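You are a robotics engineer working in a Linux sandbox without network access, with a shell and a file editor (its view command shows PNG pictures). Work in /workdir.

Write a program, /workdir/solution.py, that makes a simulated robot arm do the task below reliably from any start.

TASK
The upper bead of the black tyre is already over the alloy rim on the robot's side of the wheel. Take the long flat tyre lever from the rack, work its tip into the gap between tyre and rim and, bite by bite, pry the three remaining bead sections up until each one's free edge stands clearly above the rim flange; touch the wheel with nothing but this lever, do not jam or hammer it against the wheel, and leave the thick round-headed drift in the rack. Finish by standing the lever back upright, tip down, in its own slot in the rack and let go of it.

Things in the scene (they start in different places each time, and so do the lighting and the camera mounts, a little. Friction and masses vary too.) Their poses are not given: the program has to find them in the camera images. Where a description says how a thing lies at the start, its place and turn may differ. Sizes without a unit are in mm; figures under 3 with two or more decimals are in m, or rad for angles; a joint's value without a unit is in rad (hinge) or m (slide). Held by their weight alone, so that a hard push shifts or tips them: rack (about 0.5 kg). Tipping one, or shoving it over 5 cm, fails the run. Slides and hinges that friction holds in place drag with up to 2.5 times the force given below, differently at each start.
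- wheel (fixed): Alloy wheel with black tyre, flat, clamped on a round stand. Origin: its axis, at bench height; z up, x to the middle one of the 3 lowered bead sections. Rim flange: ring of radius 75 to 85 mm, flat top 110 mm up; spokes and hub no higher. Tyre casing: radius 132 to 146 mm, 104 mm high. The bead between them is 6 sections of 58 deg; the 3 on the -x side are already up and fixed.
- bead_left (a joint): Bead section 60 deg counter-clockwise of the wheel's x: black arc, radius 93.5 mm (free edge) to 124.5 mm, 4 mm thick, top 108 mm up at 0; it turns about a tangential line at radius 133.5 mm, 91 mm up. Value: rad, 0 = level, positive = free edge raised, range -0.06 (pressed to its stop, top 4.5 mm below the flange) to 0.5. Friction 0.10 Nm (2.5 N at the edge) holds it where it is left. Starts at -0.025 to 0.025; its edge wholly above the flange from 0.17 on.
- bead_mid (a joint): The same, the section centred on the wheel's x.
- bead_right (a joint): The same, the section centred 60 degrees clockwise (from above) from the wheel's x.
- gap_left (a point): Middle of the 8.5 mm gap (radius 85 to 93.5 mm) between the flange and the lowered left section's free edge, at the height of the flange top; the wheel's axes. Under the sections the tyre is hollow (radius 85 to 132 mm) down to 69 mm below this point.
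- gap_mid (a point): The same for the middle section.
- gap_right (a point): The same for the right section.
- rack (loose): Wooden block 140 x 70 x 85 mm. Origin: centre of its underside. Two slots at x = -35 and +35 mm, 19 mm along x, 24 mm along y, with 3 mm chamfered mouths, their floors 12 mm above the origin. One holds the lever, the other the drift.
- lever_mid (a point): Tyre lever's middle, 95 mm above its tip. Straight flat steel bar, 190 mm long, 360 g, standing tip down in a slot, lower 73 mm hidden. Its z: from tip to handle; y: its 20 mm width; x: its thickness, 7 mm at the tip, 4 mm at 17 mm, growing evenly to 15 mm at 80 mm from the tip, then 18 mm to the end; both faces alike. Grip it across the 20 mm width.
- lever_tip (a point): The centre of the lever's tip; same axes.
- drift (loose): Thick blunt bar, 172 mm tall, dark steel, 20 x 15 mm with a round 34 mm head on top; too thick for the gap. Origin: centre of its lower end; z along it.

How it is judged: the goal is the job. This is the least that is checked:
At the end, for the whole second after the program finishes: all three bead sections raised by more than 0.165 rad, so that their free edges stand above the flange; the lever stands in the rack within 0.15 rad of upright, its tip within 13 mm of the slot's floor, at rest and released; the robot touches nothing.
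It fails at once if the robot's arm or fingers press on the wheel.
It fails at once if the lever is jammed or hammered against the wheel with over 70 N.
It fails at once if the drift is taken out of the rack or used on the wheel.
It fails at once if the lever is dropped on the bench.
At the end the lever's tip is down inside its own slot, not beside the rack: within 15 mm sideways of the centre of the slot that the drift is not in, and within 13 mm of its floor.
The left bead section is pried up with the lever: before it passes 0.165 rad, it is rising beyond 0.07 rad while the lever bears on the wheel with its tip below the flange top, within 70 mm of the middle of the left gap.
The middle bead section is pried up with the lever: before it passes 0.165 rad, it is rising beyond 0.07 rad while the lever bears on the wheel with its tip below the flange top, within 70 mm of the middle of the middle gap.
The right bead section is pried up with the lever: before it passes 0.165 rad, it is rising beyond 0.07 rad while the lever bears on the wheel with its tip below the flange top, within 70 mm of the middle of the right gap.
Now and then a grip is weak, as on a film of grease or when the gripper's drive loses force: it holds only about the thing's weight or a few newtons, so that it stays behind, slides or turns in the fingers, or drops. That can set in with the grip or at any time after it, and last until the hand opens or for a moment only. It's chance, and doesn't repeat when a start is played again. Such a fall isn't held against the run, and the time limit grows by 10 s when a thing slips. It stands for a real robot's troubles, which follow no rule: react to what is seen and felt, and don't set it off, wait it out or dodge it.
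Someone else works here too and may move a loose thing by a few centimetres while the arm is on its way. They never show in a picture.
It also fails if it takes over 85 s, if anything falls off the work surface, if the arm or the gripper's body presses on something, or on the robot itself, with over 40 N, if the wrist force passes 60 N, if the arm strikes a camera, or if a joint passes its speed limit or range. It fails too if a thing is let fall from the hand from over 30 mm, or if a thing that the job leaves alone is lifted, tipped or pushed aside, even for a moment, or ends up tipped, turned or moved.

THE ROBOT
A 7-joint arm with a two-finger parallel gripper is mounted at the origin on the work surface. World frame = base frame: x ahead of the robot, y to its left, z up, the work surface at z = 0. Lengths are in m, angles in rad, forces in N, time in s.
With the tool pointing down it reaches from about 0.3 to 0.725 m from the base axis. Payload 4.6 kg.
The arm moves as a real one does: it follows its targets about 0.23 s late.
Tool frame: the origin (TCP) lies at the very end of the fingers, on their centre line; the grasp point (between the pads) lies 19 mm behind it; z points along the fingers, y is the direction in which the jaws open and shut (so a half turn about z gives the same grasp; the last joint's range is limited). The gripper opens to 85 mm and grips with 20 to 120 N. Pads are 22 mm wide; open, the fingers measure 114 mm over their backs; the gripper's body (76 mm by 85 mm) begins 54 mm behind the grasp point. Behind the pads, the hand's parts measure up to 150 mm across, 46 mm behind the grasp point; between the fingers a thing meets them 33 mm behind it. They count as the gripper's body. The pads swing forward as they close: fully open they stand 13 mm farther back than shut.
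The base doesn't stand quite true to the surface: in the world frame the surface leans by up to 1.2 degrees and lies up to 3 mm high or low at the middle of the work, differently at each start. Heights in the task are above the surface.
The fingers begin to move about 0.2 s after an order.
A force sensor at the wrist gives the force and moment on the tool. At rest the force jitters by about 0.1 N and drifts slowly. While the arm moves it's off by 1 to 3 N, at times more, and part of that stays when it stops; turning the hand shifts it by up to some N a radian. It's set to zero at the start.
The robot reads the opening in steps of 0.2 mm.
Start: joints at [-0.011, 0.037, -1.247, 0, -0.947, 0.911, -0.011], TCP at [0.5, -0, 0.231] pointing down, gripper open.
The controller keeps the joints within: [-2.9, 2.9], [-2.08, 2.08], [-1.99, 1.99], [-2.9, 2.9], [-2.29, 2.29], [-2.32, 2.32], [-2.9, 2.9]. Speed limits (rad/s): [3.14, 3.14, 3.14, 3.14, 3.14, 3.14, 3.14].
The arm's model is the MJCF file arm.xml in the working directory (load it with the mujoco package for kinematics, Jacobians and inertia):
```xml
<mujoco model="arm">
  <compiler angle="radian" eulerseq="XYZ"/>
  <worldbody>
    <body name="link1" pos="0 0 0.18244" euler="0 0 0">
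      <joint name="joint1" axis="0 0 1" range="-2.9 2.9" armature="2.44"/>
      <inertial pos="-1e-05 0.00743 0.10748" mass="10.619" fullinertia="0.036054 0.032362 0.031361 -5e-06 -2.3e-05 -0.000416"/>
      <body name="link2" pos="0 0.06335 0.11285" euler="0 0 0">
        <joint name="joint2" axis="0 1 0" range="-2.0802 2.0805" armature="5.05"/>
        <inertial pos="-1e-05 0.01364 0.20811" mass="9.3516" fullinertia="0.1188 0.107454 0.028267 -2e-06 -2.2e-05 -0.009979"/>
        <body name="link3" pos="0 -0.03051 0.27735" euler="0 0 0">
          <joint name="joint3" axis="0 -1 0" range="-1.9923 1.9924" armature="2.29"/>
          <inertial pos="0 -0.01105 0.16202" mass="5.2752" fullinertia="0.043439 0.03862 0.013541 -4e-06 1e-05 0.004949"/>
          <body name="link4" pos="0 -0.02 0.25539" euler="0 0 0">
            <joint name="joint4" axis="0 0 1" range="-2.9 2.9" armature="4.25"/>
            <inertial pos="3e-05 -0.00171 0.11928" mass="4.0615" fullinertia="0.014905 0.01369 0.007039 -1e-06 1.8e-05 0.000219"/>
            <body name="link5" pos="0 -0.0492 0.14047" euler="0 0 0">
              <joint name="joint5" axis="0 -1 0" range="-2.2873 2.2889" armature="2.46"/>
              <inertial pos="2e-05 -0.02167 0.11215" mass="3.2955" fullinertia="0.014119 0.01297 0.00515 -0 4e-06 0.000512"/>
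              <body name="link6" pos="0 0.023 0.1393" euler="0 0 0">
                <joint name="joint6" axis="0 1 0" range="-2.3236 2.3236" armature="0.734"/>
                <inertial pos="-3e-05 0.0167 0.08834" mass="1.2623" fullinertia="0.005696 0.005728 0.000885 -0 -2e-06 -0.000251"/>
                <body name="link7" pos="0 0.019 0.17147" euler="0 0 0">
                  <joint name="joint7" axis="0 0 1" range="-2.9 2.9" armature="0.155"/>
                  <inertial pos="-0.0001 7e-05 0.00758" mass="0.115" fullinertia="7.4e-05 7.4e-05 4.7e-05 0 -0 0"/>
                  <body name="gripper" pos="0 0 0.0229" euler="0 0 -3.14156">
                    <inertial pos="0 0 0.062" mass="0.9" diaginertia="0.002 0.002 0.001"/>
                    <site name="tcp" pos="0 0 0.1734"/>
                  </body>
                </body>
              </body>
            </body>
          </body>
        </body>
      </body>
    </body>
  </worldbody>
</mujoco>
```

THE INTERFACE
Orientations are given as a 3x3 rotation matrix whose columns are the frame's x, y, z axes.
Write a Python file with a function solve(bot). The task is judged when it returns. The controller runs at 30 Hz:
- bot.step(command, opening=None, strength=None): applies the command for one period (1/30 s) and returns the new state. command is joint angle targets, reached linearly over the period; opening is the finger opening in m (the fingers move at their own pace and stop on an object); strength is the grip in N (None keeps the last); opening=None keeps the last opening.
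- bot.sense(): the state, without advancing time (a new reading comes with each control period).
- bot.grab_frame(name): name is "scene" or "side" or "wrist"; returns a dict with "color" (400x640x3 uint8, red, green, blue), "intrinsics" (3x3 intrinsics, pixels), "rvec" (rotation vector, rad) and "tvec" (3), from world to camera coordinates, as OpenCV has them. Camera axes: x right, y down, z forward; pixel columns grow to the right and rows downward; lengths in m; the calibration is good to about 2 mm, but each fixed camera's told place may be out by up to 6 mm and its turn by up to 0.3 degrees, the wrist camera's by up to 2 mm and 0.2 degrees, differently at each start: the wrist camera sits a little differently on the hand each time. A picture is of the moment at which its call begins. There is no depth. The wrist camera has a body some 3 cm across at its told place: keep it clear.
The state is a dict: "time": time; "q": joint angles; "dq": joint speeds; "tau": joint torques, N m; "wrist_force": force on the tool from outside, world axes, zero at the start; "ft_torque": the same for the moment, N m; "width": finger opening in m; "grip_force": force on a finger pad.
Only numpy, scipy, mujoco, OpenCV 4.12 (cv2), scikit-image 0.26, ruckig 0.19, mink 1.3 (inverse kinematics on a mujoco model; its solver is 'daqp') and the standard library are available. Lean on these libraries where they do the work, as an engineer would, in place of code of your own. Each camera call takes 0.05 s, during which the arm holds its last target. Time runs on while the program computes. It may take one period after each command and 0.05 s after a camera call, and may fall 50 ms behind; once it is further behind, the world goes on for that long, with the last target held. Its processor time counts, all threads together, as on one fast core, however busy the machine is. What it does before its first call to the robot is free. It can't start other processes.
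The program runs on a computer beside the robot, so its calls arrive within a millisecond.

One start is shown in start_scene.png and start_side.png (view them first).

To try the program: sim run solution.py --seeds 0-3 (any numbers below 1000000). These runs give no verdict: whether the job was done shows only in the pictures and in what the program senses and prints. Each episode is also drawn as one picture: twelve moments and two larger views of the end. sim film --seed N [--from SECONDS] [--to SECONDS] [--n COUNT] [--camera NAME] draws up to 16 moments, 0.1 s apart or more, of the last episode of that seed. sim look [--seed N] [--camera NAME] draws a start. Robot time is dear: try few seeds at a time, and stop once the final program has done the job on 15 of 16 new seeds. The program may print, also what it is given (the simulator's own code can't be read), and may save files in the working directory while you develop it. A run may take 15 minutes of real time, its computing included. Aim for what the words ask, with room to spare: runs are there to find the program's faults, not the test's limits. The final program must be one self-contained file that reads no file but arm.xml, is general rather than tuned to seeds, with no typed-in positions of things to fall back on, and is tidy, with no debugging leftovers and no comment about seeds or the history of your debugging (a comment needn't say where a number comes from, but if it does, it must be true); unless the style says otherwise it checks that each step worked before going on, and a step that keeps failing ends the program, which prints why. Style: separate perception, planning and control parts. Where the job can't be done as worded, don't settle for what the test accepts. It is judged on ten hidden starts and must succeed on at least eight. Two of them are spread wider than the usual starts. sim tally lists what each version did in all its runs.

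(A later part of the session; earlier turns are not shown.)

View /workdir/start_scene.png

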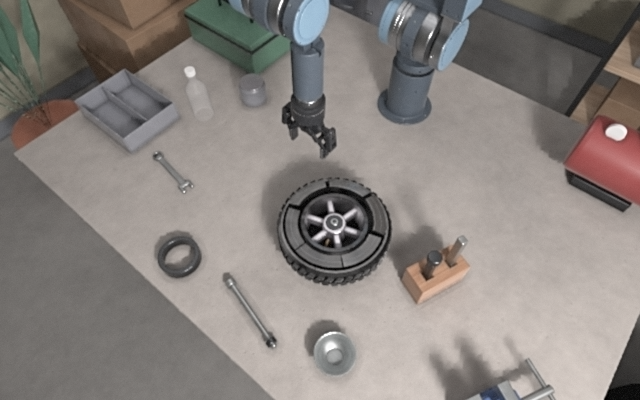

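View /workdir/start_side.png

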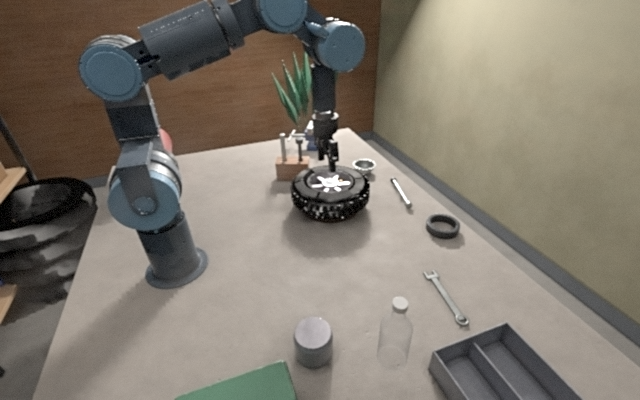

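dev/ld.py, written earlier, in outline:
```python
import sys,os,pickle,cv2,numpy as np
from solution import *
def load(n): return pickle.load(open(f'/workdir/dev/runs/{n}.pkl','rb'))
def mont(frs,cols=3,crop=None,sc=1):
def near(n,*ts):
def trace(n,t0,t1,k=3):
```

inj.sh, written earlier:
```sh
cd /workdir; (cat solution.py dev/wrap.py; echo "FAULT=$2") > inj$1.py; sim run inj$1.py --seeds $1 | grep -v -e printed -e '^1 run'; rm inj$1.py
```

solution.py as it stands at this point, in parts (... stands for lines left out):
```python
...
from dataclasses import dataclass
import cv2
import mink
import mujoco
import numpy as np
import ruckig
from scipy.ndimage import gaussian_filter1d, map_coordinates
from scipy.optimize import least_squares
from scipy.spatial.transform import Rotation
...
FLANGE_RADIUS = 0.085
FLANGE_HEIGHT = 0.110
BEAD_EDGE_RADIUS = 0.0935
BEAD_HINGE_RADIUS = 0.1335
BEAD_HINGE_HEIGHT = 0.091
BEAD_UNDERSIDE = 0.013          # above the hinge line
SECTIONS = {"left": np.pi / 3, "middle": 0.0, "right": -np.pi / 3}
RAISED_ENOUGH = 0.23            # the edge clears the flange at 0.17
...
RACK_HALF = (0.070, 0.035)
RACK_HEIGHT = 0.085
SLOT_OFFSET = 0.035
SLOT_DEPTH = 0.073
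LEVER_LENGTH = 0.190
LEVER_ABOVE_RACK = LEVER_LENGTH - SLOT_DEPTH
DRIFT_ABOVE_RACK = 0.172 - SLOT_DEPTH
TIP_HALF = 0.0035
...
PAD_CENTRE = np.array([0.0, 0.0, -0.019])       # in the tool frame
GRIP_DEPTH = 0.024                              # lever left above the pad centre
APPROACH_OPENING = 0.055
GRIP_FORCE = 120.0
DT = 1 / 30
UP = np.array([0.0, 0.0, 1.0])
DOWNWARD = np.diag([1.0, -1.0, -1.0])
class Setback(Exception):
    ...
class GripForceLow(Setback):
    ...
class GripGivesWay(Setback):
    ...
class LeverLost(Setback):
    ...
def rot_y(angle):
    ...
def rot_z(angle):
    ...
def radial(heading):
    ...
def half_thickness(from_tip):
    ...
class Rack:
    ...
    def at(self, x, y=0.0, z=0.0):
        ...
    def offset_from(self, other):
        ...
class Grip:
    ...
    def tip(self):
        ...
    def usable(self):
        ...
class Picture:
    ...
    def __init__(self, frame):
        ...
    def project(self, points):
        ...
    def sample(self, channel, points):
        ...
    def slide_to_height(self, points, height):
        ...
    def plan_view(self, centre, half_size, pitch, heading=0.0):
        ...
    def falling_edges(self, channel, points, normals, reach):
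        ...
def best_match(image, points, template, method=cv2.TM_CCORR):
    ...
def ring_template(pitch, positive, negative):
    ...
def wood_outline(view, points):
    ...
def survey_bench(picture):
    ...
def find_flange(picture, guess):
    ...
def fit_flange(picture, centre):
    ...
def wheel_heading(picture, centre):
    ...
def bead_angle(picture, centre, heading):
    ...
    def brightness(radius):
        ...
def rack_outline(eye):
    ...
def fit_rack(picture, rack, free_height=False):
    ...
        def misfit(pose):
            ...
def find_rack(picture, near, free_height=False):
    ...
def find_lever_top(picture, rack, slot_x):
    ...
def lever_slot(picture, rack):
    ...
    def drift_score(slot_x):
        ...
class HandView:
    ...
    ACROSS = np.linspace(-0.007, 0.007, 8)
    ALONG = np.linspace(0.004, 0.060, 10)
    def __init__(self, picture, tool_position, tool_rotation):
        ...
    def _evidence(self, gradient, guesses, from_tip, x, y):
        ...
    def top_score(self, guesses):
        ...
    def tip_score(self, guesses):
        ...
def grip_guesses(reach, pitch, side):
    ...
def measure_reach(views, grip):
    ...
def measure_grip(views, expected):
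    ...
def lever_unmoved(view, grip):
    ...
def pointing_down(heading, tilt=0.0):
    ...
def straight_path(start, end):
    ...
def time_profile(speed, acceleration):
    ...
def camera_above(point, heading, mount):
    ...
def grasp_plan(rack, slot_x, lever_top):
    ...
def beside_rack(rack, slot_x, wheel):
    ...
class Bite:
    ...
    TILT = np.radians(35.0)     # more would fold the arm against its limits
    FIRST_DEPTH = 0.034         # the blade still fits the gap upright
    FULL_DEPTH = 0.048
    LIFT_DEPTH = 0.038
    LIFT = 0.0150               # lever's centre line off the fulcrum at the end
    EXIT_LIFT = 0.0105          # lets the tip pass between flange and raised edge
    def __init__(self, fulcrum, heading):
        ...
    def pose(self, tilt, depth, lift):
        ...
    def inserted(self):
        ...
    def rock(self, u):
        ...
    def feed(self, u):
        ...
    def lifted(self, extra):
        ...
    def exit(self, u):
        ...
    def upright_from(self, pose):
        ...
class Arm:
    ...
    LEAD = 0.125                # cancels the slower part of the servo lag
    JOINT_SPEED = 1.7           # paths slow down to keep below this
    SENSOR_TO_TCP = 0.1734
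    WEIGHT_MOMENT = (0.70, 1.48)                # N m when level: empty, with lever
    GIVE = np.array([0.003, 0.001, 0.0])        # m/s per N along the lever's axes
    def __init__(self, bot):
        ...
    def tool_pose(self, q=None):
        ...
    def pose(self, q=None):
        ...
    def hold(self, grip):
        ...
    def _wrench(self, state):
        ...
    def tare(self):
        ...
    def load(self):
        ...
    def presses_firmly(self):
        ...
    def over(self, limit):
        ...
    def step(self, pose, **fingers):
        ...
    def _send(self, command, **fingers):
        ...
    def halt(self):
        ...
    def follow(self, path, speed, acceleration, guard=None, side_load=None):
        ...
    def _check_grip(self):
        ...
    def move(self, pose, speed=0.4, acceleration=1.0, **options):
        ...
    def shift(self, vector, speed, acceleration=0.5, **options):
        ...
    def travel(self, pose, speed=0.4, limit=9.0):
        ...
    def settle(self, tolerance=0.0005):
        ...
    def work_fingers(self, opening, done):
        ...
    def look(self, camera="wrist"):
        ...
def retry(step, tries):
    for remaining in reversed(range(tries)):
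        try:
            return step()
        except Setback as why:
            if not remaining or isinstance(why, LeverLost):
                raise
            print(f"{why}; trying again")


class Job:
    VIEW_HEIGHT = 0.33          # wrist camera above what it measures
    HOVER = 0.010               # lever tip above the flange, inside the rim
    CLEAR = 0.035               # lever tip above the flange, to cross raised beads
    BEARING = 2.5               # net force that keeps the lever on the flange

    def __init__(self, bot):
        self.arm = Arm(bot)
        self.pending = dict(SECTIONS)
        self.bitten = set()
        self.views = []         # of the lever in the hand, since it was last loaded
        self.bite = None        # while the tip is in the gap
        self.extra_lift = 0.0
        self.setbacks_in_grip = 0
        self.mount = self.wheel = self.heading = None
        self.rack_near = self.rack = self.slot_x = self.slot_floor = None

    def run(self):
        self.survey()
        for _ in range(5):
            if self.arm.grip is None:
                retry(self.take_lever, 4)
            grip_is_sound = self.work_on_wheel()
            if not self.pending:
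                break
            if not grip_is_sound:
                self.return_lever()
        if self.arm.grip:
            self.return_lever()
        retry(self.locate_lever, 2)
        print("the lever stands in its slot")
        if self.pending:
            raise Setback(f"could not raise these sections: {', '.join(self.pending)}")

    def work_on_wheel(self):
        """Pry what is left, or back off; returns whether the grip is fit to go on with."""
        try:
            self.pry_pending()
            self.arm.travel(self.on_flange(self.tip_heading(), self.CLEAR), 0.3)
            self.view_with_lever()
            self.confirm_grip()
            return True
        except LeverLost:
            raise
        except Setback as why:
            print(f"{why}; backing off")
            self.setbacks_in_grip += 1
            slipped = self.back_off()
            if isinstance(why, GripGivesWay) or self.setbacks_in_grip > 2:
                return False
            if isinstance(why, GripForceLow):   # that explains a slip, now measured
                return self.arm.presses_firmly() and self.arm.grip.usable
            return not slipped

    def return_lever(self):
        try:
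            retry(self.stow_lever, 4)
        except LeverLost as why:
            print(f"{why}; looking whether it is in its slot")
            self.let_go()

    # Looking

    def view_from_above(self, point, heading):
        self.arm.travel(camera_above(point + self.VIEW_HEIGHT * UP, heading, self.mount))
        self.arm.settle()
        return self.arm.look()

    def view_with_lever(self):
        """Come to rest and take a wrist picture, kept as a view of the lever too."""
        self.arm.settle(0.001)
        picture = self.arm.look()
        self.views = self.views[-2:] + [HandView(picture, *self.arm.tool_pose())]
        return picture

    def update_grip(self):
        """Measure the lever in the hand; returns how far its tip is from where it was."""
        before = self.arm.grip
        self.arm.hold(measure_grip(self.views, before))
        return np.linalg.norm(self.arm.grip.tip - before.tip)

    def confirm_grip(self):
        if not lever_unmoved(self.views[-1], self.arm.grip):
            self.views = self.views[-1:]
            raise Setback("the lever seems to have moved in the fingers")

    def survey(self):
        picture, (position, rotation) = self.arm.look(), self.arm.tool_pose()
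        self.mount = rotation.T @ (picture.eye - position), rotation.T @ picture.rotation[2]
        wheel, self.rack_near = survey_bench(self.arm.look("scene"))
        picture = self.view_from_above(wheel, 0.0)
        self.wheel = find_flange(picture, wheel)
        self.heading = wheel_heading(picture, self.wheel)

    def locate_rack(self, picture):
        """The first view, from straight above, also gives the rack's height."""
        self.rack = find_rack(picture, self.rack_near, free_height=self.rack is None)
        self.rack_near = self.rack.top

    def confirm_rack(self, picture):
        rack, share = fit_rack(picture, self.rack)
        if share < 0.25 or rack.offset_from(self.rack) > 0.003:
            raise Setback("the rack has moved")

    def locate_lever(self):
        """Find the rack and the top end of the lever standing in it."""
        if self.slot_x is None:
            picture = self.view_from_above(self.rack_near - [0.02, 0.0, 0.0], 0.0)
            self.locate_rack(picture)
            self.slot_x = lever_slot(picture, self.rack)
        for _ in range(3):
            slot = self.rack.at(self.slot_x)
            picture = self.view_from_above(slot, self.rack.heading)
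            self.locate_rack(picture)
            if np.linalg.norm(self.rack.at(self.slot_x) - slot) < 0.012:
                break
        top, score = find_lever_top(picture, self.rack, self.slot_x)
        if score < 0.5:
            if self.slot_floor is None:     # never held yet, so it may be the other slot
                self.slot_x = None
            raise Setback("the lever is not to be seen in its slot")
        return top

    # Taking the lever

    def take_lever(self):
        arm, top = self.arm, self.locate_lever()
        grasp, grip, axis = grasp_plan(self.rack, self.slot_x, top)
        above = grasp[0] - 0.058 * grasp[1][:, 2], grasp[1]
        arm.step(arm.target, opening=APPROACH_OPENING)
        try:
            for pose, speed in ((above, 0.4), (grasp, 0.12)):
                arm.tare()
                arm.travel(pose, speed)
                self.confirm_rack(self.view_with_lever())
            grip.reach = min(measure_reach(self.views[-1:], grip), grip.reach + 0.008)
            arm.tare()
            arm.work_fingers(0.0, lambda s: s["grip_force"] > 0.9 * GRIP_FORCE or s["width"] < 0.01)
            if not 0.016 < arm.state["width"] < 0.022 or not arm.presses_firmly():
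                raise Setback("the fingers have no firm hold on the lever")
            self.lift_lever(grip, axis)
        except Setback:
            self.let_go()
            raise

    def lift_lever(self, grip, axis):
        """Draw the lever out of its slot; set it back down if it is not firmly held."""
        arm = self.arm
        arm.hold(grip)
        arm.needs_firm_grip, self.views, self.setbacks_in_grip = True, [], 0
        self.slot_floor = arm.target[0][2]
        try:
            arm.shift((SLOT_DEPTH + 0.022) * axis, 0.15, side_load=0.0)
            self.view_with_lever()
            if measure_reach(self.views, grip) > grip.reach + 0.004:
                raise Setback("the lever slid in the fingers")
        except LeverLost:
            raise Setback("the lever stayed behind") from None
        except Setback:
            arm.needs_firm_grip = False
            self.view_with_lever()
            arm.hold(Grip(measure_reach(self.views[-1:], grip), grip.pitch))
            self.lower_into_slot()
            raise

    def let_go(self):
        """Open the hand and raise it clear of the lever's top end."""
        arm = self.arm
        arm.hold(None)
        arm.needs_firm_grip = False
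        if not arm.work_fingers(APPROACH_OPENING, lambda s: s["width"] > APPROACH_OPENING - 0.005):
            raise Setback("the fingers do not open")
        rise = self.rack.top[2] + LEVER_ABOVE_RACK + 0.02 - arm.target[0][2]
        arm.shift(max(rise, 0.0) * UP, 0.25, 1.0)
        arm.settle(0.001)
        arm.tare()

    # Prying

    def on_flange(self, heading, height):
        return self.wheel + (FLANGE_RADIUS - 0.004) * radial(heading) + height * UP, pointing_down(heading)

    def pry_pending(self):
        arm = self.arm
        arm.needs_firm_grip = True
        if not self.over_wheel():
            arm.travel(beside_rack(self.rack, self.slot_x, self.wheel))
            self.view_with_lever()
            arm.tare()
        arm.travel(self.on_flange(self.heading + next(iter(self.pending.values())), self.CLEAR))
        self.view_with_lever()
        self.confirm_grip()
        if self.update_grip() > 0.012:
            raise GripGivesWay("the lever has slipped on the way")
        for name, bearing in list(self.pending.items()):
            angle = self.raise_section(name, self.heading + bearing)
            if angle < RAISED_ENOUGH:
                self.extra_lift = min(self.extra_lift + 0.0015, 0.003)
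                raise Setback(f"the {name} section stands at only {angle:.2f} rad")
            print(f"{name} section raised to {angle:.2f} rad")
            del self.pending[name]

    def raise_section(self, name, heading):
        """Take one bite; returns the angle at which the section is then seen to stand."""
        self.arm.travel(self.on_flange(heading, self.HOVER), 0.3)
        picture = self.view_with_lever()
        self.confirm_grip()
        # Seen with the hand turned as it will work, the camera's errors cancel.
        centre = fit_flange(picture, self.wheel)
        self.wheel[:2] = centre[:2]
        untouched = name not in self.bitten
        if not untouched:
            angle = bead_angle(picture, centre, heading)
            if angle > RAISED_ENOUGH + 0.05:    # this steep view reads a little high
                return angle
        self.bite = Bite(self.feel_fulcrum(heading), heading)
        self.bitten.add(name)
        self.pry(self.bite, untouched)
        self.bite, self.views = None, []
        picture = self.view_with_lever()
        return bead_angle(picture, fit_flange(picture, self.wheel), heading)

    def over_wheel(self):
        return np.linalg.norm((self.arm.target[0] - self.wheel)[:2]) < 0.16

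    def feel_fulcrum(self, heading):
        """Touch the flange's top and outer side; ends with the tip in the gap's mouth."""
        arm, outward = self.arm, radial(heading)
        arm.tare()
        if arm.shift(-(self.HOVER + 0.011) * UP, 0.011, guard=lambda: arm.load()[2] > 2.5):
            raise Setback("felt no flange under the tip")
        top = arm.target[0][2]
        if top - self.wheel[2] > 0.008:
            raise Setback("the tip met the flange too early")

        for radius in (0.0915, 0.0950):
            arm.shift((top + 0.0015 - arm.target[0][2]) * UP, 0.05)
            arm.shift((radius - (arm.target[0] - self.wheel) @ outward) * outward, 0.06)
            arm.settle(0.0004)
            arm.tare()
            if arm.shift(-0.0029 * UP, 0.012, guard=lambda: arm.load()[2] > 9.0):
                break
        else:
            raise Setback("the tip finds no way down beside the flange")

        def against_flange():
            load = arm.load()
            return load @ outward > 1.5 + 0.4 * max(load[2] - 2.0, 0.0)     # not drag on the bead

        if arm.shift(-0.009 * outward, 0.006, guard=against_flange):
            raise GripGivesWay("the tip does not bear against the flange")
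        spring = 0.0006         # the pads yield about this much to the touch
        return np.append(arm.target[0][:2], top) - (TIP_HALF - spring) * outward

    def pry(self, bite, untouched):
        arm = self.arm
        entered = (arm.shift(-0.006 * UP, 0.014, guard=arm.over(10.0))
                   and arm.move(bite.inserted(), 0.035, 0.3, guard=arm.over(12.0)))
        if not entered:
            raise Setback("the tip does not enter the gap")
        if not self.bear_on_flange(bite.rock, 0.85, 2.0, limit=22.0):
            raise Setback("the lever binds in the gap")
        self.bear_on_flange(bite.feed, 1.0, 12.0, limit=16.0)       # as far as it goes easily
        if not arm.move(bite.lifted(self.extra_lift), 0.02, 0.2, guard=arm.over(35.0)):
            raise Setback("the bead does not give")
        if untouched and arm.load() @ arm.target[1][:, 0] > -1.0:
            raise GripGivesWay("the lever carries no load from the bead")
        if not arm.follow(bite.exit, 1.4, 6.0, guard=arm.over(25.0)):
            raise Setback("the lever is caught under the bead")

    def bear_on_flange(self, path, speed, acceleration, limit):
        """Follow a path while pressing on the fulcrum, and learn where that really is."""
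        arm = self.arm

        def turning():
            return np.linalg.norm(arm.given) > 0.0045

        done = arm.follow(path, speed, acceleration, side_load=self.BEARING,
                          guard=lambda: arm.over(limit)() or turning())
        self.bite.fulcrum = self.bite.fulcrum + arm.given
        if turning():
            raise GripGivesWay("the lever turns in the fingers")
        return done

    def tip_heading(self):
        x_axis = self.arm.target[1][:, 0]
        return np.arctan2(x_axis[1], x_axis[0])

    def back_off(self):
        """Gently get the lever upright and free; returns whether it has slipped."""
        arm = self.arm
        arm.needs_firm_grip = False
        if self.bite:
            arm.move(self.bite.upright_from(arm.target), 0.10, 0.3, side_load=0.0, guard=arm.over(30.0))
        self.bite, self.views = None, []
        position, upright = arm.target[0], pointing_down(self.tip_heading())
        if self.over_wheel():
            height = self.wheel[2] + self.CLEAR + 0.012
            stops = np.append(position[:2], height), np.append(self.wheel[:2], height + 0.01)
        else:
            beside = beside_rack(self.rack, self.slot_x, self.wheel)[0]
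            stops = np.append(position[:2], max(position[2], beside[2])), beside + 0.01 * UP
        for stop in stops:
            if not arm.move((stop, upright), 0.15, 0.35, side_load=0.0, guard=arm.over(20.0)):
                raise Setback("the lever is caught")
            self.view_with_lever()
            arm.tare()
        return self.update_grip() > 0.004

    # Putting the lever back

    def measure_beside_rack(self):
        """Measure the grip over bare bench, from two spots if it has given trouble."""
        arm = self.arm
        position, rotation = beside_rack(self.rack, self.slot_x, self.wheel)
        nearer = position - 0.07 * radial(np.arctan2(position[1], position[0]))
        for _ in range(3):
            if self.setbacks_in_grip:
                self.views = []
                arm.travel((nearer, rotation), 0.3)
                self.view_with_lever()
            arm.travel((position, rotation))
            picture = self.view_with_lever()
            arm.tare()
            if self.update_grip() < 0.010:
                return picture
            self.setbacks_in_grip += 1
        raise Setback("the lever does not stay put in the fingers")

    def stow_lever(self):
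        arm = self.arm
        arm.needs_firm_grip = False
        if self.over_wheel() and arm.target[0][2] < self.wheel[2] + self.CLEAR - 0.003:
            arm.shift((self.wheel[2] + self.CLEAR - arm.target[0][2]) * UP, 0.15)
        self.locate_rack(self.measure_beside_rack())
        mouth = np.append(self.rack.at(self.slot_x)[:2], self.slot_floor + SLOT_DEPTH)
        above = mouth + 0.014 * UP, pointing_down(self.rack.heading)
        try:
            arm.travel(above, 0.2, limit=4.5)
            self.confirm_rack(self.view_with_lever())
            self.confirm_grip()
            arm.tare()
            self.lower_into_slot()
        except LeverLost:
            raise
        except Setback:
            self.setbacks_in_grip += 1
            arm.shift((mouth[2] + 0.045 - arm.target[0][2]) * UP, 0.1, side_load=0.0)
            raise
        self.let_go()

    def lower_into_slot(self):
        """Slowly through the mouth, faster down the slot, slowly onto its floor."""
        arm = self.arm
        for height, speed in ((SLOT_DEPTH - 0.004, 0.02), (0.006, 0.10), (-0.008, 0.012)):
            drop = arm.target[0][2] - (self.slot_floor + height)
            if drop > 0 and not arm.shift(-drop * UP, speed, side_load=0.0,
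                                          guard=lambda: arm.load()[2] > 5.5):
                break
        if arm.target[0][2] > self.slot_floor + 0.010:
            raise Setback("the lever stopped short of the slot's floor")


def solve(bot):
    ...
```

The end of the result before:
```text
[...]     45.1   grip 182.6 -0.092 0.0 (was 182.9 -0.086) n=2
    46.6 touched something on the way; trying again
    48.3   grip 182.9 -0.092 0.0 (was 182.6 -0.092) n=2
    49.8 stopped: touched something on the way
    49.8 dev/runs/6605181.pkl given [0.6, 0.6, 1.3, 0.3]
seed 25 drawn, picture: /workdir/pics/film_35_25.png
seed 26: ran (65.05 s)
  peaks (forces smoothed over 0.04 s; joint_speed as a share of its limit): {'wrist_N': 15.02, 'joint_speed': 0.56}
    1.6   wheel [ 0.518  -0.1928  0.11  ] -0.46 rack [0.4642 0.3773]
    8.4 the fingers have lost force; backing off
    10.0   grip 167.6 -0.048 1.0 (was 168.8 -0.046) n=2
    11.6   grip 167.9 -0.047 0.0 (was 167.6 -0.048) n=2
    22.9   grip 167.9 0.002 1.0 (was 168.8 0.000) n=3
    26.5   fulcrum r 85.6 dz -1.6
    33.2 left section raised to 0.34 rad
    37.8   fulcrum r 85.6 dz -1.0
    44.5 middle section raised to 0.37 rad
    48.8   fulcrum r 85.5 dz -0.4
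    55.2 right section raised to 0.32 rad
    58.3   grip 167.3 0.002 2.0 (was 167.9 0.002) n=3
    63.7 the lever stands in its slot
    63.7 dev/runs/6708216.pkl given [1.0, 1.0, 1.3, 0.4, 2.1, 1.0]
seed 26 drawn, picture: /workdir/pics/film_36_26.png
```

```bash
cd /workdir/dev; python -c "
from ld import *
trace(6605181,30.8,32.6,4); trace(6605181,38.6,39.6,2)
F=load(6605181)['frames']; mont([f for f in F if 30<f['time']<42],8,(270,120,420,370),1.6)
for f in F:
    if 30<f['time']<42:
        V=HandView(Picture(f),f['p'],f['R']); G=grip_guesses(np.arange(.155,.21,.0015),-.09,0); print('%.1f'%f['time'],V.top_score(G).round(1))
"
```

View /workdir/m.png

```text
30.83 raise_section:869 [ 568.3 -163.7  124.5] [-0.3  0.1  0.1] [-0.2  0.  -0.3] w 18.6 g 118
30.97 raise_section:869 [ 567.6 -163.6  124.2] [ 0.6  1.2 -0.2] [-0.2  0.  -0.4] w 18.6 g 118
31.10 raise_section:869 [ 564.3 -165.3  123.8] [ 3.4  3.3 -0.4] [-0.3 -0.  -0.7] w 18.6 g 118
31.23 raise_section:869 [ 557.  -171.   123.8] [ 5.9  3.9 -0.1] [-0.3 -0.1 -0.3] w 18.6 g 118
31.37 raise_section:869 [ 547.3 -178.3  124.2] [6.9 3.4 0.6] [-0.2  0.1 -2.1] w 18.6 g 117
31.50 raise_section:869 [ 537.  -184.3  123.7] [7.  4.  0.4] [-0.2  0.  -1.2] w 18.6 g 117
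31.63 raise_section:869 [ 527.6 -190.6  123.8] [7.5 3.9 0.8] [ 0.6 -0.2 -4.5] w 20.6 g 117
31.77 raise_section:869 [ 517.3 -196.8  123.3] [7.4 4.2 0.7] [ 0.2 -0.  -1. ] w 16.0 g 117
31.90 raise_section:869 [ 507.6 -202.7  122.8] [5.5 3.3 0.3] [ 0.3  0.3 -1. ] w 16.0 g 117
32.03 raise_section:869 [ 502.6 -207.1  122.7] [3.7 0.9 0.3] [-0.2 -0.1 -0.4] w 16.0 g 117
32.17 raise_section:870 [ 499.6 -208.6  122.5] [ 0.9 -0.5  0.2] [-0.4 -0.1  0.2] w 16.0 g 117
32.35 feel_fulcrum:894 [ 498.7 -208.5  122.7] [-0.1 -0.4  0.4] [ 0.   0.1 -0.3] w 16.0 g 117
32.48 feel_fulcrum:894 [ 498.3 -208.1  122.2] [-0.5  0.   1.2] [ 0.1  0.3 -0.5] w 16.0 g 122
38.60 measure_beside_rack:987 [508.9 116.5 144.7] [ 0.5 -0.5 -0.6] [ 0.3 -0.1  0.3] w 16.0 g 122
38.72 stow_lever:1003 [509.1 117.5 143.9] [ 0.1 -0.6  0.1] [-0.3  0.2 -0.1] w 16.0 g 122
38.78 stow_lever:1003 [509.4 117.7 144. ] [-0.6 -2.5  1.7] [-0.3  0.2  0.1] w 16.0 g 122
38.85 stow_lever:1003 [509.7 118.9 143.5] [-2.6 -6.6  5. ] [-0.1  0.5 -0.9] w 16.0 g 122
38.92 stow_lever:1003 [511.1 122.9 140.6] [ -4.8 -10.9   8.3] [-0.4  0.7 -1.5] w 16.0 g 123
38.98 stow_lever:1003 [514.3 130.3 135.2] [ -6.  -13.5  10.2] [-0.1  0.4 -0.3] w 16.0 g 122
39.05 stow_lever:1003 [517.9 139.7 127.9] [ -6.8 -14.3  10.4] [-0.4  0.3  0. ] w 16.0 g 123
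39.12 stow_lever:1003 [522.2 149.7 120.2] [ -7.  -14.3  10.1] [-0.3  0.2  0.2] w 16.0 g 122
39.18 stow_lever:1003 [526.6 159.8 112.7] [ -6.5 -13.3   9.2] [-0.2  0.1  0.4] w 16.0 g 122
39.25 stow_lever:1003 [530.9 169.3 105.8] [ -5.  -10.2   6.9] [-0.3 -0.   0.6] w 16.0 g 122
39.32 stow_lever:1003 [534.2 176.9 100.2] [-3.1 -5.6  3.6] [-0.2 -0.2  1.2] w 16.0 g 122
39.38 stow_lever:1003 [536.2 181.5  96.9] [-1.4 -1.7  0.8] [-0.3 -0.1  1.1] w 16.0 g 123
39.45 stow_lever:1003 [537.6 183.4  96.1] [ 0.6  0.6 -0.1] [-0.3  1.7 -5.2] w 16.0 g 123
39.52 stow_lever:1012 [537.8 183.5  96.1] [ 0.9  0.8 -0.4] [ 0.1  1.1 -0.2] w 16.0 g 122
39.58 stow_lever:1012 [537.8 183.5  96.1] [ 0.9  0.8 -1.7] [-0.5  0.   0.2] w 16.0 g 123
30.8 [0.1 0.4 0.8 0.8 0.6 0.4 0.8 0.5 1.1 1.1 0.2 0.4 0.2 0.1 0.2 0.2 0.2 0.2 0.1 0.3 0.6 0.5 0.5 0.8 1.  0.8 0.9 0.4 0.9 1.  0.8 0.2 0.3 0.4 0.4 0.3 0.3]
32.3 [1.2 0.8 0.7 1.  0.8 0.6 0.4 1.1 1.1 1.  0.9 0.5 0.5 0.6 0.7 0.5 0.7 0.8 1.  0.8 0.8 0.3 0.3 0.3 0.6 0.6 0.6 0.6 0.7 0.6 0.6 0.7 0.5 0.4 0.5 0.8 0.9]
35.4 [0.8 0.8 0.6 0.9 0.9 1.  1.  0.9 1.  1.  0.7 1.  1.  0.9 0.7 0.6 1.2 1.1 1.  0.4 0.8 0.4 0.1 0.2 0.7 0.5 0.6 0.6 0.6 0.6 0.7 0.7 0.5 0.4 0.2 0.8 1.1]
36.5 [0.9 0.5 0.5 0.6 0.3 0.5 0.5 0.7 0.3 0.4 0.3 0.4 0.3 0.4 0.5 0.3 0.5 0.4 1.  0.8 0.8 0.5 0.2 0.3 0.6 0.6 0.7 0.7 0.6 0.5 0.7 0.8 0.5 0.5 0.6 0.9 1. ]
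37.8 [0.5 0.4 0.3 0.1 0.1 0.2 0.2 0.6 0.3 0.2 0.4 0.4 0.6 0.5 0.4 0.6 0.4 0.5 1.1 1.1 0.6 0.3 0.1 0.3 0.5 0.5 0.5 0.4 0.4 0.5 0.5 0.5 0.4 0.5 0.7 0.7 0.5]
38.6 [0.6 0.5 0.2 0.1 0.1 0.1 0.3 0.7 0.3 0.3 0.3 0.4 0.6 0.5 0.4 0.6 0.5 0.4 1.1 1.1 0.6 0.3 0.4 0.4 0.6 0.6 0.6 0.6 0.4 0.4 0.5 0.5 0.4 0.4 0.6 0.5 0.3]
41.0 [0.5 0.4 0.2 0.1 0.2 0.1 0.1 0.7 0.2 0.2 0.4 0.4 0.6 0.5 0.3 0.6 0.3 0.4 1.1 1.1 0.6 0.3 0.3 0.4 0.4 0.5 0.5 0.5 0.5 0.4 0.5 0.6 0.5 0.5 0.6 0.7 0.5]
41.8 [0.6 0.4 0.2 0.1 0.  0.1 0.3 0.7 0.2 0.3 0.4 0.3 0.7 0.5 0.3 0.7 0.5 0.4 1.1 1.1 0.7 0.2 0.4 0.4 0.5 0.5 0.5 0.5 0.4 0.5 0.5 0.5 0.5 0.4 0.5 0.6 0.3]
```

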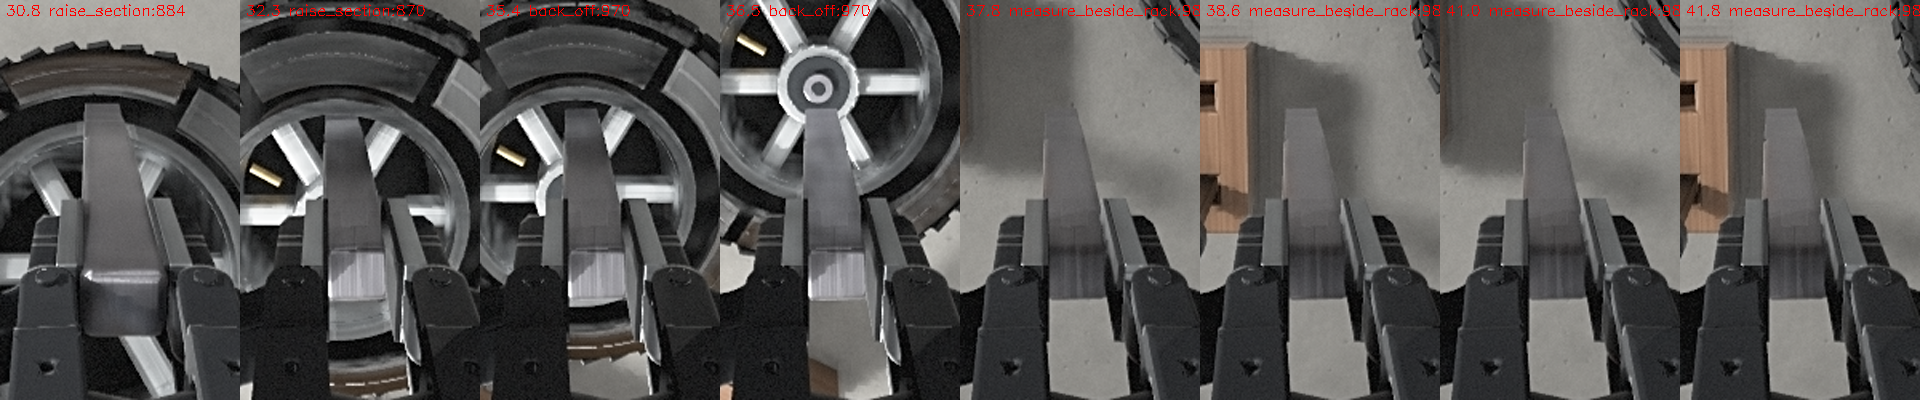

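```bash
cd /workdir; python - <<'E'
s=open('solution.py').read()
def rep(a,b,n=1):
    global s
    assert s.count(a)==n,(s.count(a),a); s=s.replace(a,b)
a=s.index("            self.setbacks_in_grip += 1\n            slipped"); b=s.index("    def return_lever")
s=s[:a]+'''            self.setbacks_in_grip += 1
            before = self.arm.grip
            self.back_off()
            if isinstance(why, GripGivesWay) or self.setbacks_in_grip > 2 or not self.arm.presses_firmly():
                return False
            self.measure_beside_rack()
            if isinstance(why, GripForceLow):   # that explains a slip, now measured
                return self.arm.grip.usable
            return np.linalg.norm(self.arm.grip.tip - before.tip) < 0.004

'''+s[b:]
a=s.index("    def back_off"); b=s.index("    # Putting the lever back")
s=s[:a]+'''    def back_off(self):
        """Gently get the lever upright and high enough to clear everything."""
        arm = self.arm
        arm.needs_firm_grip = False
        if self.bite:
            arm.move(self.bite.upright_from(arm.target), 0.13, 0.35, side_load=0.0, guard=arm.over(30.0))
        self.bite, self.views = None, []
        clear = np.append(arm.target[0][:2], self.wheel[2] + self.CLEAR + 0.012)
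        if not arm.move((clear, pointing_down(self.tip_heading())), 0.15, 0.35,
                        side_load=0.0, guard=arm.over(20.0)):
            raise Setback("the lever is caught")
        self.view_with_lever()
        arm.tare()
        reach = max(measure_reach(self.views, arm.grip), arm.grip.reach)
        arm.hold(Grip(reach, arm.grip.pitch, arm.grip.side))
        arm.shift(max(self.wheel[2] + self.CLEAR - arm.target[0][2], 0.0) * UP, 0.15, 0.35)

'''+s[b:]
rep('''        if self.over_wheel() and arm.target[0][2] < self.wheel[2] + self.CLEAR - 0.003:
            arm.shift((self.wheel[2] + self.CLEAR - arm.target[0][2]) * UP, 0.15)
''','')
rep('''        if not self.over_wheel():
            arm.travel(beside_rack(self.rack, self.slot_x, self.wheel))
            self.view_with_lever()
            arm.tare()
''','''        arm.travel(beside_rack(self.rack, self.slot_x, self.wheel))
        self.view_with_lever()
        arm.tare()
''')
rep('''    def over_wheel(self):
        return np.linalg.norm((self.arm.target[0] - self.wheel)[:2]) < 0.16

''','')
rep("self.slot_floor = arm.target[0][2]\n","self.slot_floor, self.first_reach = arm.target[0][2], grip.reach\n")
rep("self.slot_x = self.slot_floor = None","self.slot_x = None\n        self.slot_floor = self.first_reach = None       # as seen when the lever was taken")
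rep("mouth + 0.014 * UP","mouth + (0.014 + self.tip_doubt()) * UP")
rep("mouth[2] + 0.045 -","mouth[2] + 0.055 -")
a=s.index("    def lower_into_slot"); b=s.index("def solve")
s=s[:a]+'''    def tip_doubt(self):
        """How far out the tip's height may be; it grows as the lever slides."""
        return min(1.3 * abs(self.arm.grip.reach - self.first_reach), 0.025)

    def lower_into_slot(self):
        """Slowly through the mouth, faster down the slot, slowly onto its floor."""
        arm, doubt = self.arm, self.tip_doubt()
        for height, speed in ((SLOT_DEPTH - 0.004 - doubt / 2, 0.02), (0.006 + doubt, 0.10),
                              (-0.008 - doubt, 0.012)):
            drop = arm.target[0][2] - (self.slot_floor + height)
            if drop > 0 and not arm.shift(-drop * UP, speed, side_load=0.0,
                                          guard=lambda: arm.load()[2] > 5.5):
                break
        if arm.target[0][2] > self.slot_floor + 0.010 + doubt:
            raise Setback("the lever stopped short of the slot's floor")


'''+s[b:]
rep("-(self.HOVER + 0.011) * UP, 0.011","-(self.HOVER + 0.011) * UP, 0.012")
open('solution.py','w').write(s)
E
sed -n '/^def retry/,$p' solution.py
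```

```bash
cd /workdir; sh inj.sh 24 "('blip','pry',2,1.3)"; sed -i 's/SL=3/SL=2/' dev/wrap.py; sh inj.sh 25 "('slide','work_on_wheel',1,1.0)"
```

```text
def retry(step, tries):
    for remaining in reversed(range(tries)):
        try:
            return step()
        except Setback as why:
            if not remaining or isinstance(why, LeverLost):
                raise
            print(f"{why}; trying again")


class Job:
    VIEW_HEIGHT = 0.33          # wrist camera above what it measures
    HOVER = 0.010               # lever tip above the flange, inside the rim
    CLEAR = 0.035               # lever tip above the flange, to cross raised beads
    BEARING = 2.5               # net force that keeps the lever on the flange

    def __init__(self, bot):
        self.arm = Arm(bot)
        self.pending = dict(SECTIONS)
        self.bitten = set()
        self.views = []         # of the lever in the hand, since it was last loaded
        self.bite = None        # while the tip is in the gap
        self.extra_lift = 0.0
        self.setbacks_in_grip = 0
        self.mount = self.wheel = self.heading = None
        self.rack_near = self.rack = self.slot_x = None
        self.slot_floor = self.first_reach = None       # as seen when the lever was taken

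    def run(self):
        self.survey()
        for _ in range(5):
            if self.arm.grip is None:
                retry(self.take_lever, 4)
            grip_is_sound = self.work_on_wheel()
            if not self.pending:
                break
            if not grip_is_sound:
                self.return_lever()
        if self.arm.grip:
            self.return_lever()
        retry(self.locate_lever, 2)
        print("the lever stands in its slot")
        if self.pending:
            raise Setback(f"could not raise these sections: {', '.join(self.pending)}")

    def work_on_wheel(self):
        """Pry what is left, or back off; returns whether the grip is fit to go on with."""
        try:
            self.pry_pending()
            self.arm.travel(self.on_flange(self.tip_heading(), self.CLEAR), 0.3)
            self.view_with_lever()
            self.confirm_grip()
            return True
        except LeverLost:
            raise
        except Setback as why:
            print(f"{why}; backing off")
            self.setbacks_in_grip += 1
            before = self.arm.grip
            self.back_off()
            if isinstance(why, GripGivesWay) or self.setbacks_in_grip > 2 or not self.arm.presses_firmly():
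                return False
            self.measure_beside_rack()
            if isinstance(why, GripForceLow):   # that explains a slip, now measured
                return self.arm.grip.usable
            return np.linalg.norm(self.arm.grip.tip - before.tip) < 0.004

    def return_lever(self):
        try:
            retry(self.stow_lever, 4)
        except LeverLost as why:
            print(f"{why}; looking whether it is in its slot")
            self.let_go()

    # Looking

    def view_from_above(self, point, heading):
        self.arm.travel(camera_above(point + self.VIEW_HEIGHT * UP, heading, self.mount))
        self.arm.settle()
        return self.arm.look()

    def view_with_lever(self):
        """Come to rest and take a wrist picture, kept as a view of the lever too."""
        self.arm.settle(0.001)
        picture = self.arm.look()
        self.views = self.views[-2:] + [HandView(picture, *self.arm.tool_pose())]
        return picture

    def update_grip(self):
        """Measure the lever in the hand; returns how far its tip is from where it was."""
        before = self.arm.grip
        self.arm.hold(measure_grip(self.views, before))
        return np.linalg.norm(self.arm.grip.tip - before.tip)

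    def confirm_grip(self):
        if not lever_unmoved(self.views[-1], self.arm.grip):
            self.views = self.views[-1:]
            raise Setback("the lever seems to have moved in the fingers")

    def survey(self):
        picture, (position, rotation) = self.arm.look(), self.arm.tool_pose()
        self.mount = rotation.T @ (picture.eye - position), rotation.T @ picture.rotation[2]
        wheel, self.rack_near = survey_bench(self.arm.look("scene"))
        picture = self.view_from_above(wheel, 0.0)
        self.wheel = find_flange(picture, wheel)
        self.heading = wheel_heading(picture, self.wheel)

    def locate_rack(self, picture):
        """The first view, from straight above, also gives the rack's height."""
        self.rack = find_rack(picture, self.rack_near, free_height=self.rack is None)
        self.rack_near = self.rack.top

    def confirm_rack(self, picture):
        rack, share = fit_rack(picture, self.rack)
        if share < 0.25 or rack.offset_from(self.rack) > 0.003:
            raise Setback("the rack has moved")

    def locate_lever(self):
        """Find the rack and the top end of the lever standing in it."""
        if self.slot_x is None:
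            picture = self.view_from_above(self.rack_near - [0.02, 0.0, 0.0], 0.0)
            self.locate_rack(picture)
            self.slot_x = lever_slot(picture, self.rack)
        for _ in range(3):
            slot = self.rack.at(self.slot_x)
            picture = self.view_from_above(slot, self.rack.heading)
            self.locate_rack(picture)
            if np.linalg.norm(self.rack.at(self.slot_x) - slot) < 0.012:
                break
        top, score = find_lever_top(picture, self.rack, self.slot_x)
        if score < 0.5:
            if self.slot_floor is None:     # never held yet, so it may be the other slot
                self.slot_x = None
            raise Setback("the lever is not to be seen in its slot")
        return top

    # Taking the lever

    def take_lever(self):
        arm, top = self.arm, self.locate_lever()
        grasp, grip, axis = grasp_plan(self.rack, self.slot_x, top)
        above = grasp[0] - 0.058 * grasp[1][:, 2], grasp[1]
        arm.step(arm.target, opening=APPROACH_OPENING)
        try:
            for pose, speed in ((above, 0.4), (grasp, 0.12)):
                arm.tare()
                arm.travel(pose, speed)
                self.confirm_rack(self.view_with_lever())
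            grip.reach = min(measure_reach(self.views[-1:], grip), grip.reach + 0.008)
            arm.tare()
            arm.work_fingers(0.0, lambda s: s["grip_force"] > 0.9 * GRIP_FORCE or s["width"] < 0.01)
            if not 0.016 < arm.state["width"] < 0.022 or not arm.presses_firmly():
                raise Setback("the fingers have no firm hold on the lever")
            self.lift_lever(grip, axis)
        except Setback:
            self.let_go()
            raise

    def lift_lever(self, grip, axis):
        """Draw the lever out of its slot; set it back down if it is not firmly held."""
        arm = self.arm
        arm.hold(grip)
        arm.needs_firm_grip, self.views, self.setbacks_in_grip = True, [], 0
        self.slot_floor, self.first_reach = arm.target[0][2], grip.reach
        try:
            arm.shift((SLOT_DEPTH + 0.022) * axis, 0.15, side_load=0.0)
            self.view_with_lever()
            if measure_reach(self.views, grip) > grip.reach + 0.004:
                raise Setback("the lever slid in the fingers")
        except LeverLost:
            raise Setback("the lever stayed behind") from None
        except Setback:
            arm.needs_firm_grip = False
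            self.view_with_lever()
            arm.hold(Grip(measure_reach(self.views[-1:], grip), grip.pitch))
            self.lower_into_slot()
            raise

    def let_go(self):
        """Open the hand and raise it clear of the lever's top end."""
        arm = self.arm
        arm.hold(None)
        arm.needs_firm_grip = False
        if not arm.work_fingers(APPROACH_OPENING, lambda s: s["width"] > APPROACH_OPENING - 0.005):
            raise Setback("the fingers do not open")
        rise = self.rack.top[2] + LEVER_ABOVE_RACK + 0.02 - arm.target[0][2]
        arm.shift(max(rise, 0.0) * UP, 0.25, 1.0)
        arm.settle(0.001)
        arm.tare()

    # Prying

    def on_flange(self, heading, height):
        return self.wheel + (FLANGE_RADIUS - 0.004) * radial(heading) + height * UP, pointing_down(heading)

    def pry_pending(self):
        arm = self.arm
        arm.needs_firm_grip = True
        arm.travel(beside_rack(self.rack, self.slot_x, self.wheel))
        self.view_with_lever()
        arm.tare()
        arm.travel(self.on_flange(self.heading + next(iter(self.pending.values())), self.CLEAR))
        self.view_with_lever()
        self.confirm_grip()
        if self.update_grip() > 0.012:
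            raise GripGivesWay("the lever has slipped on the way")
        for name, bearing in list(self.pending.items()):
            angle = self.raise_section(name, self.heading + bearing)
            if angle < RAISED_ENOUGH:
                self.extra_lift = min(self.extra_lift + 0.0015, 0.003)
                raise Setback(f"the {name} section stands at only {angle:.2f} rad")
            print(f"{name} section raised to {angle:.2f} rad")
            del self.pending[name]

    def raise_section(self, name, heading):
        """Take one bite; returns the angle at which the section is then seen to stand."""
        self.arm.travel(self.on_flange(heading, self.HOVER), 0.3)
        picture = self.view_with_lever()
        self.confirm_grip()
        # Seen with the hand turned as it will work, the camera's errors cancel.
        centre = fit_flange(picture, self.wheel)
        self.wheel[:2] = centre[:2]
        untouched = name not in self.bitten
        if not untouched:
            angle = bead_angle(picture, centre, heading)
            if angle > RAISED_ENOUGH + 0.05:    # this steep view reads a little high
                return angle
        self.bite = Bite(self.feel_fulcrum(heading), heading)
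        self.bitten.add(name)
        self.pry(self.bite, untouched)
        self.bite, self.views = None, []
        picture = self.view_with_lever()
        return bead_angle(picture, fit_flange(picture, self.wheel), heading)

    def feel_fulcrum(self, heading):
        """Touch the flange's top and outer side; ends with the tip in the gap's mouth."""
        arm, outward = self.arm, radial(heading)
        arm.tare()
        if arm.shift(-(self.HOVER + 0.011) * UP, 0.012, guard=lambda: arm.load()[2] > 2.5):
            raise Setback("felt no flange under the tip")
        top = arm.target[0][2]
        if top - self.wheel[2] > 0.008:
            raise Setback("the tip met the flange too early")

        for radius in (0.0915, 0.0950):
            arm.shift((top + 0.0015 - arm.target[0][2]) * UP, 0.05)
            arm.shift((radius - (arm.target[0] - self.wheel) @ outward) * outward, 0.06)
            arm.settle(0.0004)
            arm.tare()
            if arm.shift(-0.0029 * UP, 0.012, guard=lambda: arm.load()[2] > 9.0):
                break
        else:
            raise Setback("the tip finds no way down beside the flange")

        def against_flange():
            load = arm.load()
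            return load @ outward > 1.5 + 0.4 * max(load[2] - 2.0, 0.0)     # not drag on the bead

        if arm.shift(-0.009 * outward, 0.006, guard=against_flange):
            raise GripGivesWay("the tip does not bear against the flange")
        spring = 0.0006         # the pads yield about this much to the touch
        return np.append(arm.target[0][:2], top) - (TIP_HALF - spring) * outward

    def pry(self, bite, untouched):
        arm = self.arm
        entered = (arm.shift(-0.006 * UP, 0.014, guard=arm.over(10.0))
                   and arm.move(bite.inserted(), 0.035, 0.3, guard=arm.over(12.0)))
        if not entered:
            raise Setback("the tip does not enter the gap")
        if not self.bear_on_flange(bite.rock, 0.85, 2.0, limit=22.0):
            raise Setback("the lever binds in the gap")
        self.bear_on_flange(bite.feed, 1.0, 12.0, limit=16.0)       # as far as it goes easily
        if not arm.move(bite.lifted(self.extra_lift), 0.02, 0.2, guard=arm.over(35.0)):
            raise Setback("the bead does not give")
        if untouched and arm.load() @ arm.target[1][:, 0] > -1.0:
            raise GripGivesWay("the lever carries no load from the bead")
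        if not arm.follow(bite.exit, 1.4, 6.0, guard=arm.over(25.0)):
            raise Setback("the lever is caught under the bead")

    def bear_on_flange(self, path, speed, acceleration, limit):
        """Follow a path while pressing on the fulcrum, and learn where that really is."""
        arm = self.arm

        def turning():
            return np.linalg.norm(arm.given) > 0.0045

        done = arm.follow(path, speed, acceleration, side_load=self.BEARING,
                          guard=lambda: arm.over(limit)() or turning())
        self.bite.fulcrum = self.bite.fulcrum + arm.given
        if turning():
            raise GripGivesWay("the lever turns in the fingers")
        return done

    def tip_heading(self):
        x_axis = self.arm.target[1][:, 0]
        return np.arctan2(x_axis[1], x_axis[0])

    def back_off(self):
        """Gently get the lever upright and high enough to clear everything."""
        arm = self.arm
        arm.needs_firm_grip = False
        if self.bite:
            arm.move(self.bite.upright_from(arm.target), 0.13, 0.35, side_load=0.0, guard=arm.over(30.0))
        self.bite, self.views = None, []
        clear = np.append(arm.target[0][:2], self.wheel[2] + self.CLEAR + 0.012)
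        if not arm.move((clear, pointing_down(self.tip_heading())), 0.15, 0.35,
                        side_load=0.0, guard=arm.over(20.0)):
            raise Setback("the lever is caught")
        self.view_with_lever()
        arm.tare()
        reach = max(measure_reach(self.views, arm.grip), arm.grip.reach)
        arm.hold(Grip(reach, arm.grip.pitch, arm.grip.side))
        arm.shift(max(self.wheel[2] + self.CLEAR - arm.target[0][2], 0.0) * UP, 0.15, 0.35)

    # Putting the lever back

    def measure_beside_rack(self):
        """Measure the grip over bare bench, from two spots if it has given trouble."""
        arm = self.arm
        position, rotation = beside_rack(self.rack, self.slot_x, self.wheel)
        nearer = position - 0.07 * radial(np.arctan2(position[1], position[0]))
        for _ in range(3):
            if self.setbacks_in_grip:
                self.views = []
                arm.travel((nearer, rotation), 0.3)
                self.view_with_lever()
            arm.travel((position, rotation))
            picture = self.view_with_lever()
            arm.tare()
            if self.update_grip() < 0.010:
                return picture
            self.setbacks_in_grip += 1
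        raise Setback("the lever does not stay put in the fingers")

    def stow_lever(self):
        arm = self.arm
        arm.needs_firm_grip = False
        self.locate_rack(self.measure_beside_rack())
        mouth = np.append(self.rack.at(self.slot_x)[:2], self.slot_floor + SLOT_DEPTH)
        above = mouth + (0.014 + self.tip_doubt()) * UP, pointing_down(self.rack.heading)
        try:
            arm.travel(above, 0.2, limit=4.5)
            self.confirm_rack(self.view_with_lever())
            self.confirm_grip()
            arm.tare()
            self.lower_into_slot()
        except LeverLost:
            raise
        except Setback:
            self.setbacks_in_grip += 1
            arm.shift((mouth[2] + 0.055 - arm.target[0][2]) * UP, 0.1, side_load=0.0)
            raise
        self.let_go()

    def tip_doubt(self):
        """How far out the tip's height may be; it grows as the lever slides."""
        return min(1.3 * abs(self.arm.grip.reach - self.first_reach), 0.025)

    def lower_into_slot(self):
        """Slowly through the mouth, faster down the slot, slowly onto its floor."""
        arm, doubt = self.arm, self.tip_doubt()
        for height, speed in ((SLOT_DEPTH - 0.004 - doubt / 2, 0.02), (0.006 + doubt, 0.10),
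                              (-0.008 - doubt, 0.012)):
            drop = arm.target[0][2] - (self.slot_floor + height)
            if drop > 0 and not arm.shift(-drop * UP, speed, side_load=0.0,
                                          guard=lambda: arm.load()[2] > 5.5):
                break
        if arm.target[0][2] > self.slot_floor + 0.010 + doubt:
            raise Setback("the lever stopped short of the slot's floor")


def solve(bot):
    try:
        Job(bot).run()
    except Setback as why:
        print(f"stopped: {why}")
```

```text
seed 24: ran (68.52 s)
  peaks (forces smoothed over 0.04 s; joint_speed as a share of its limit): {'wrist_N': 17.89, 'joint_speed': 0.55}
    1.4   wheel [ 0.4868 -0.139   0.1075] -0.44 rack [0.5948 0.2997]
    9.8   grip 168.5 -0.032 -2.0 (was 168.5 -0.029) n=3
    13.3   fulcrum r 85.7 dz -0.5
    18.8 the fingers have lost force; backing off
    23.7   grip 168.5 -0.032 -2.0 (was 168.5 -0.032) n=2
    25.4   grip 168.5 -0.032 -2.0 (was 168.5 -0.032) n=3
    28.9   fulcrum r 85.8 dz -0.5
    35.6 left section raised to 0.32 rad
    40.2   fulcrum r 85.2 dz -1.7
    46.4 middle section raised to 0.28 rad
    51.1   fulcrum r 85.1 dz -3.3
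    57.8 right section raised to 0.33 rad
    61.6   grip 168.5 -0.032 -2.0 (was 168.5 -0.032) n=2
    67.2 the lever stands in its slot
    67.2 dev/runs/6865017.pkl given [1.0, 0.8, 1.2, 0.8, 0.7, 0.4, 0.6, 1.1]
seed 24 drawn, picture: /workdir/pics/film_37_24.png
seed 25: ran (51.43 s)
  peaks (forces smoothed over 0.04 s; joint_speed as a share of its limit): {'wrist_N': 18.6, 'joint_speed': 0.57}
    1.4   wheel [ 0.4891 -0.1277  0.1123] -0.41 rack [0.5132 0.2078]
    9.7   grip 168.2 -0.055 0.0 (was 169.4 -0.050) n=3
    13.3   fulcrum r 85.4 dz -2.6
    19.6 left section raised to 0.31 rad
    24.3   fulcrum r 85.0 dz -2.4
    30.6 middle section raised to 0.30 rad
    35.2   fulcrum r 84.8 dz -1.1
    41.9 right section raised to 0.32 rad
    44.5   grip 168.2 -0.054 1.0 (was 168.2 -0.055) n=3
    50.1 the lever stands in its slot
    50.1 dev/runs/6939766.pkl given [0.6, 0.6, 1.4, 0.4, 1.5, 1.1]
seed 25 drawn, picture: /workdir/pics/film_38_25.png
```

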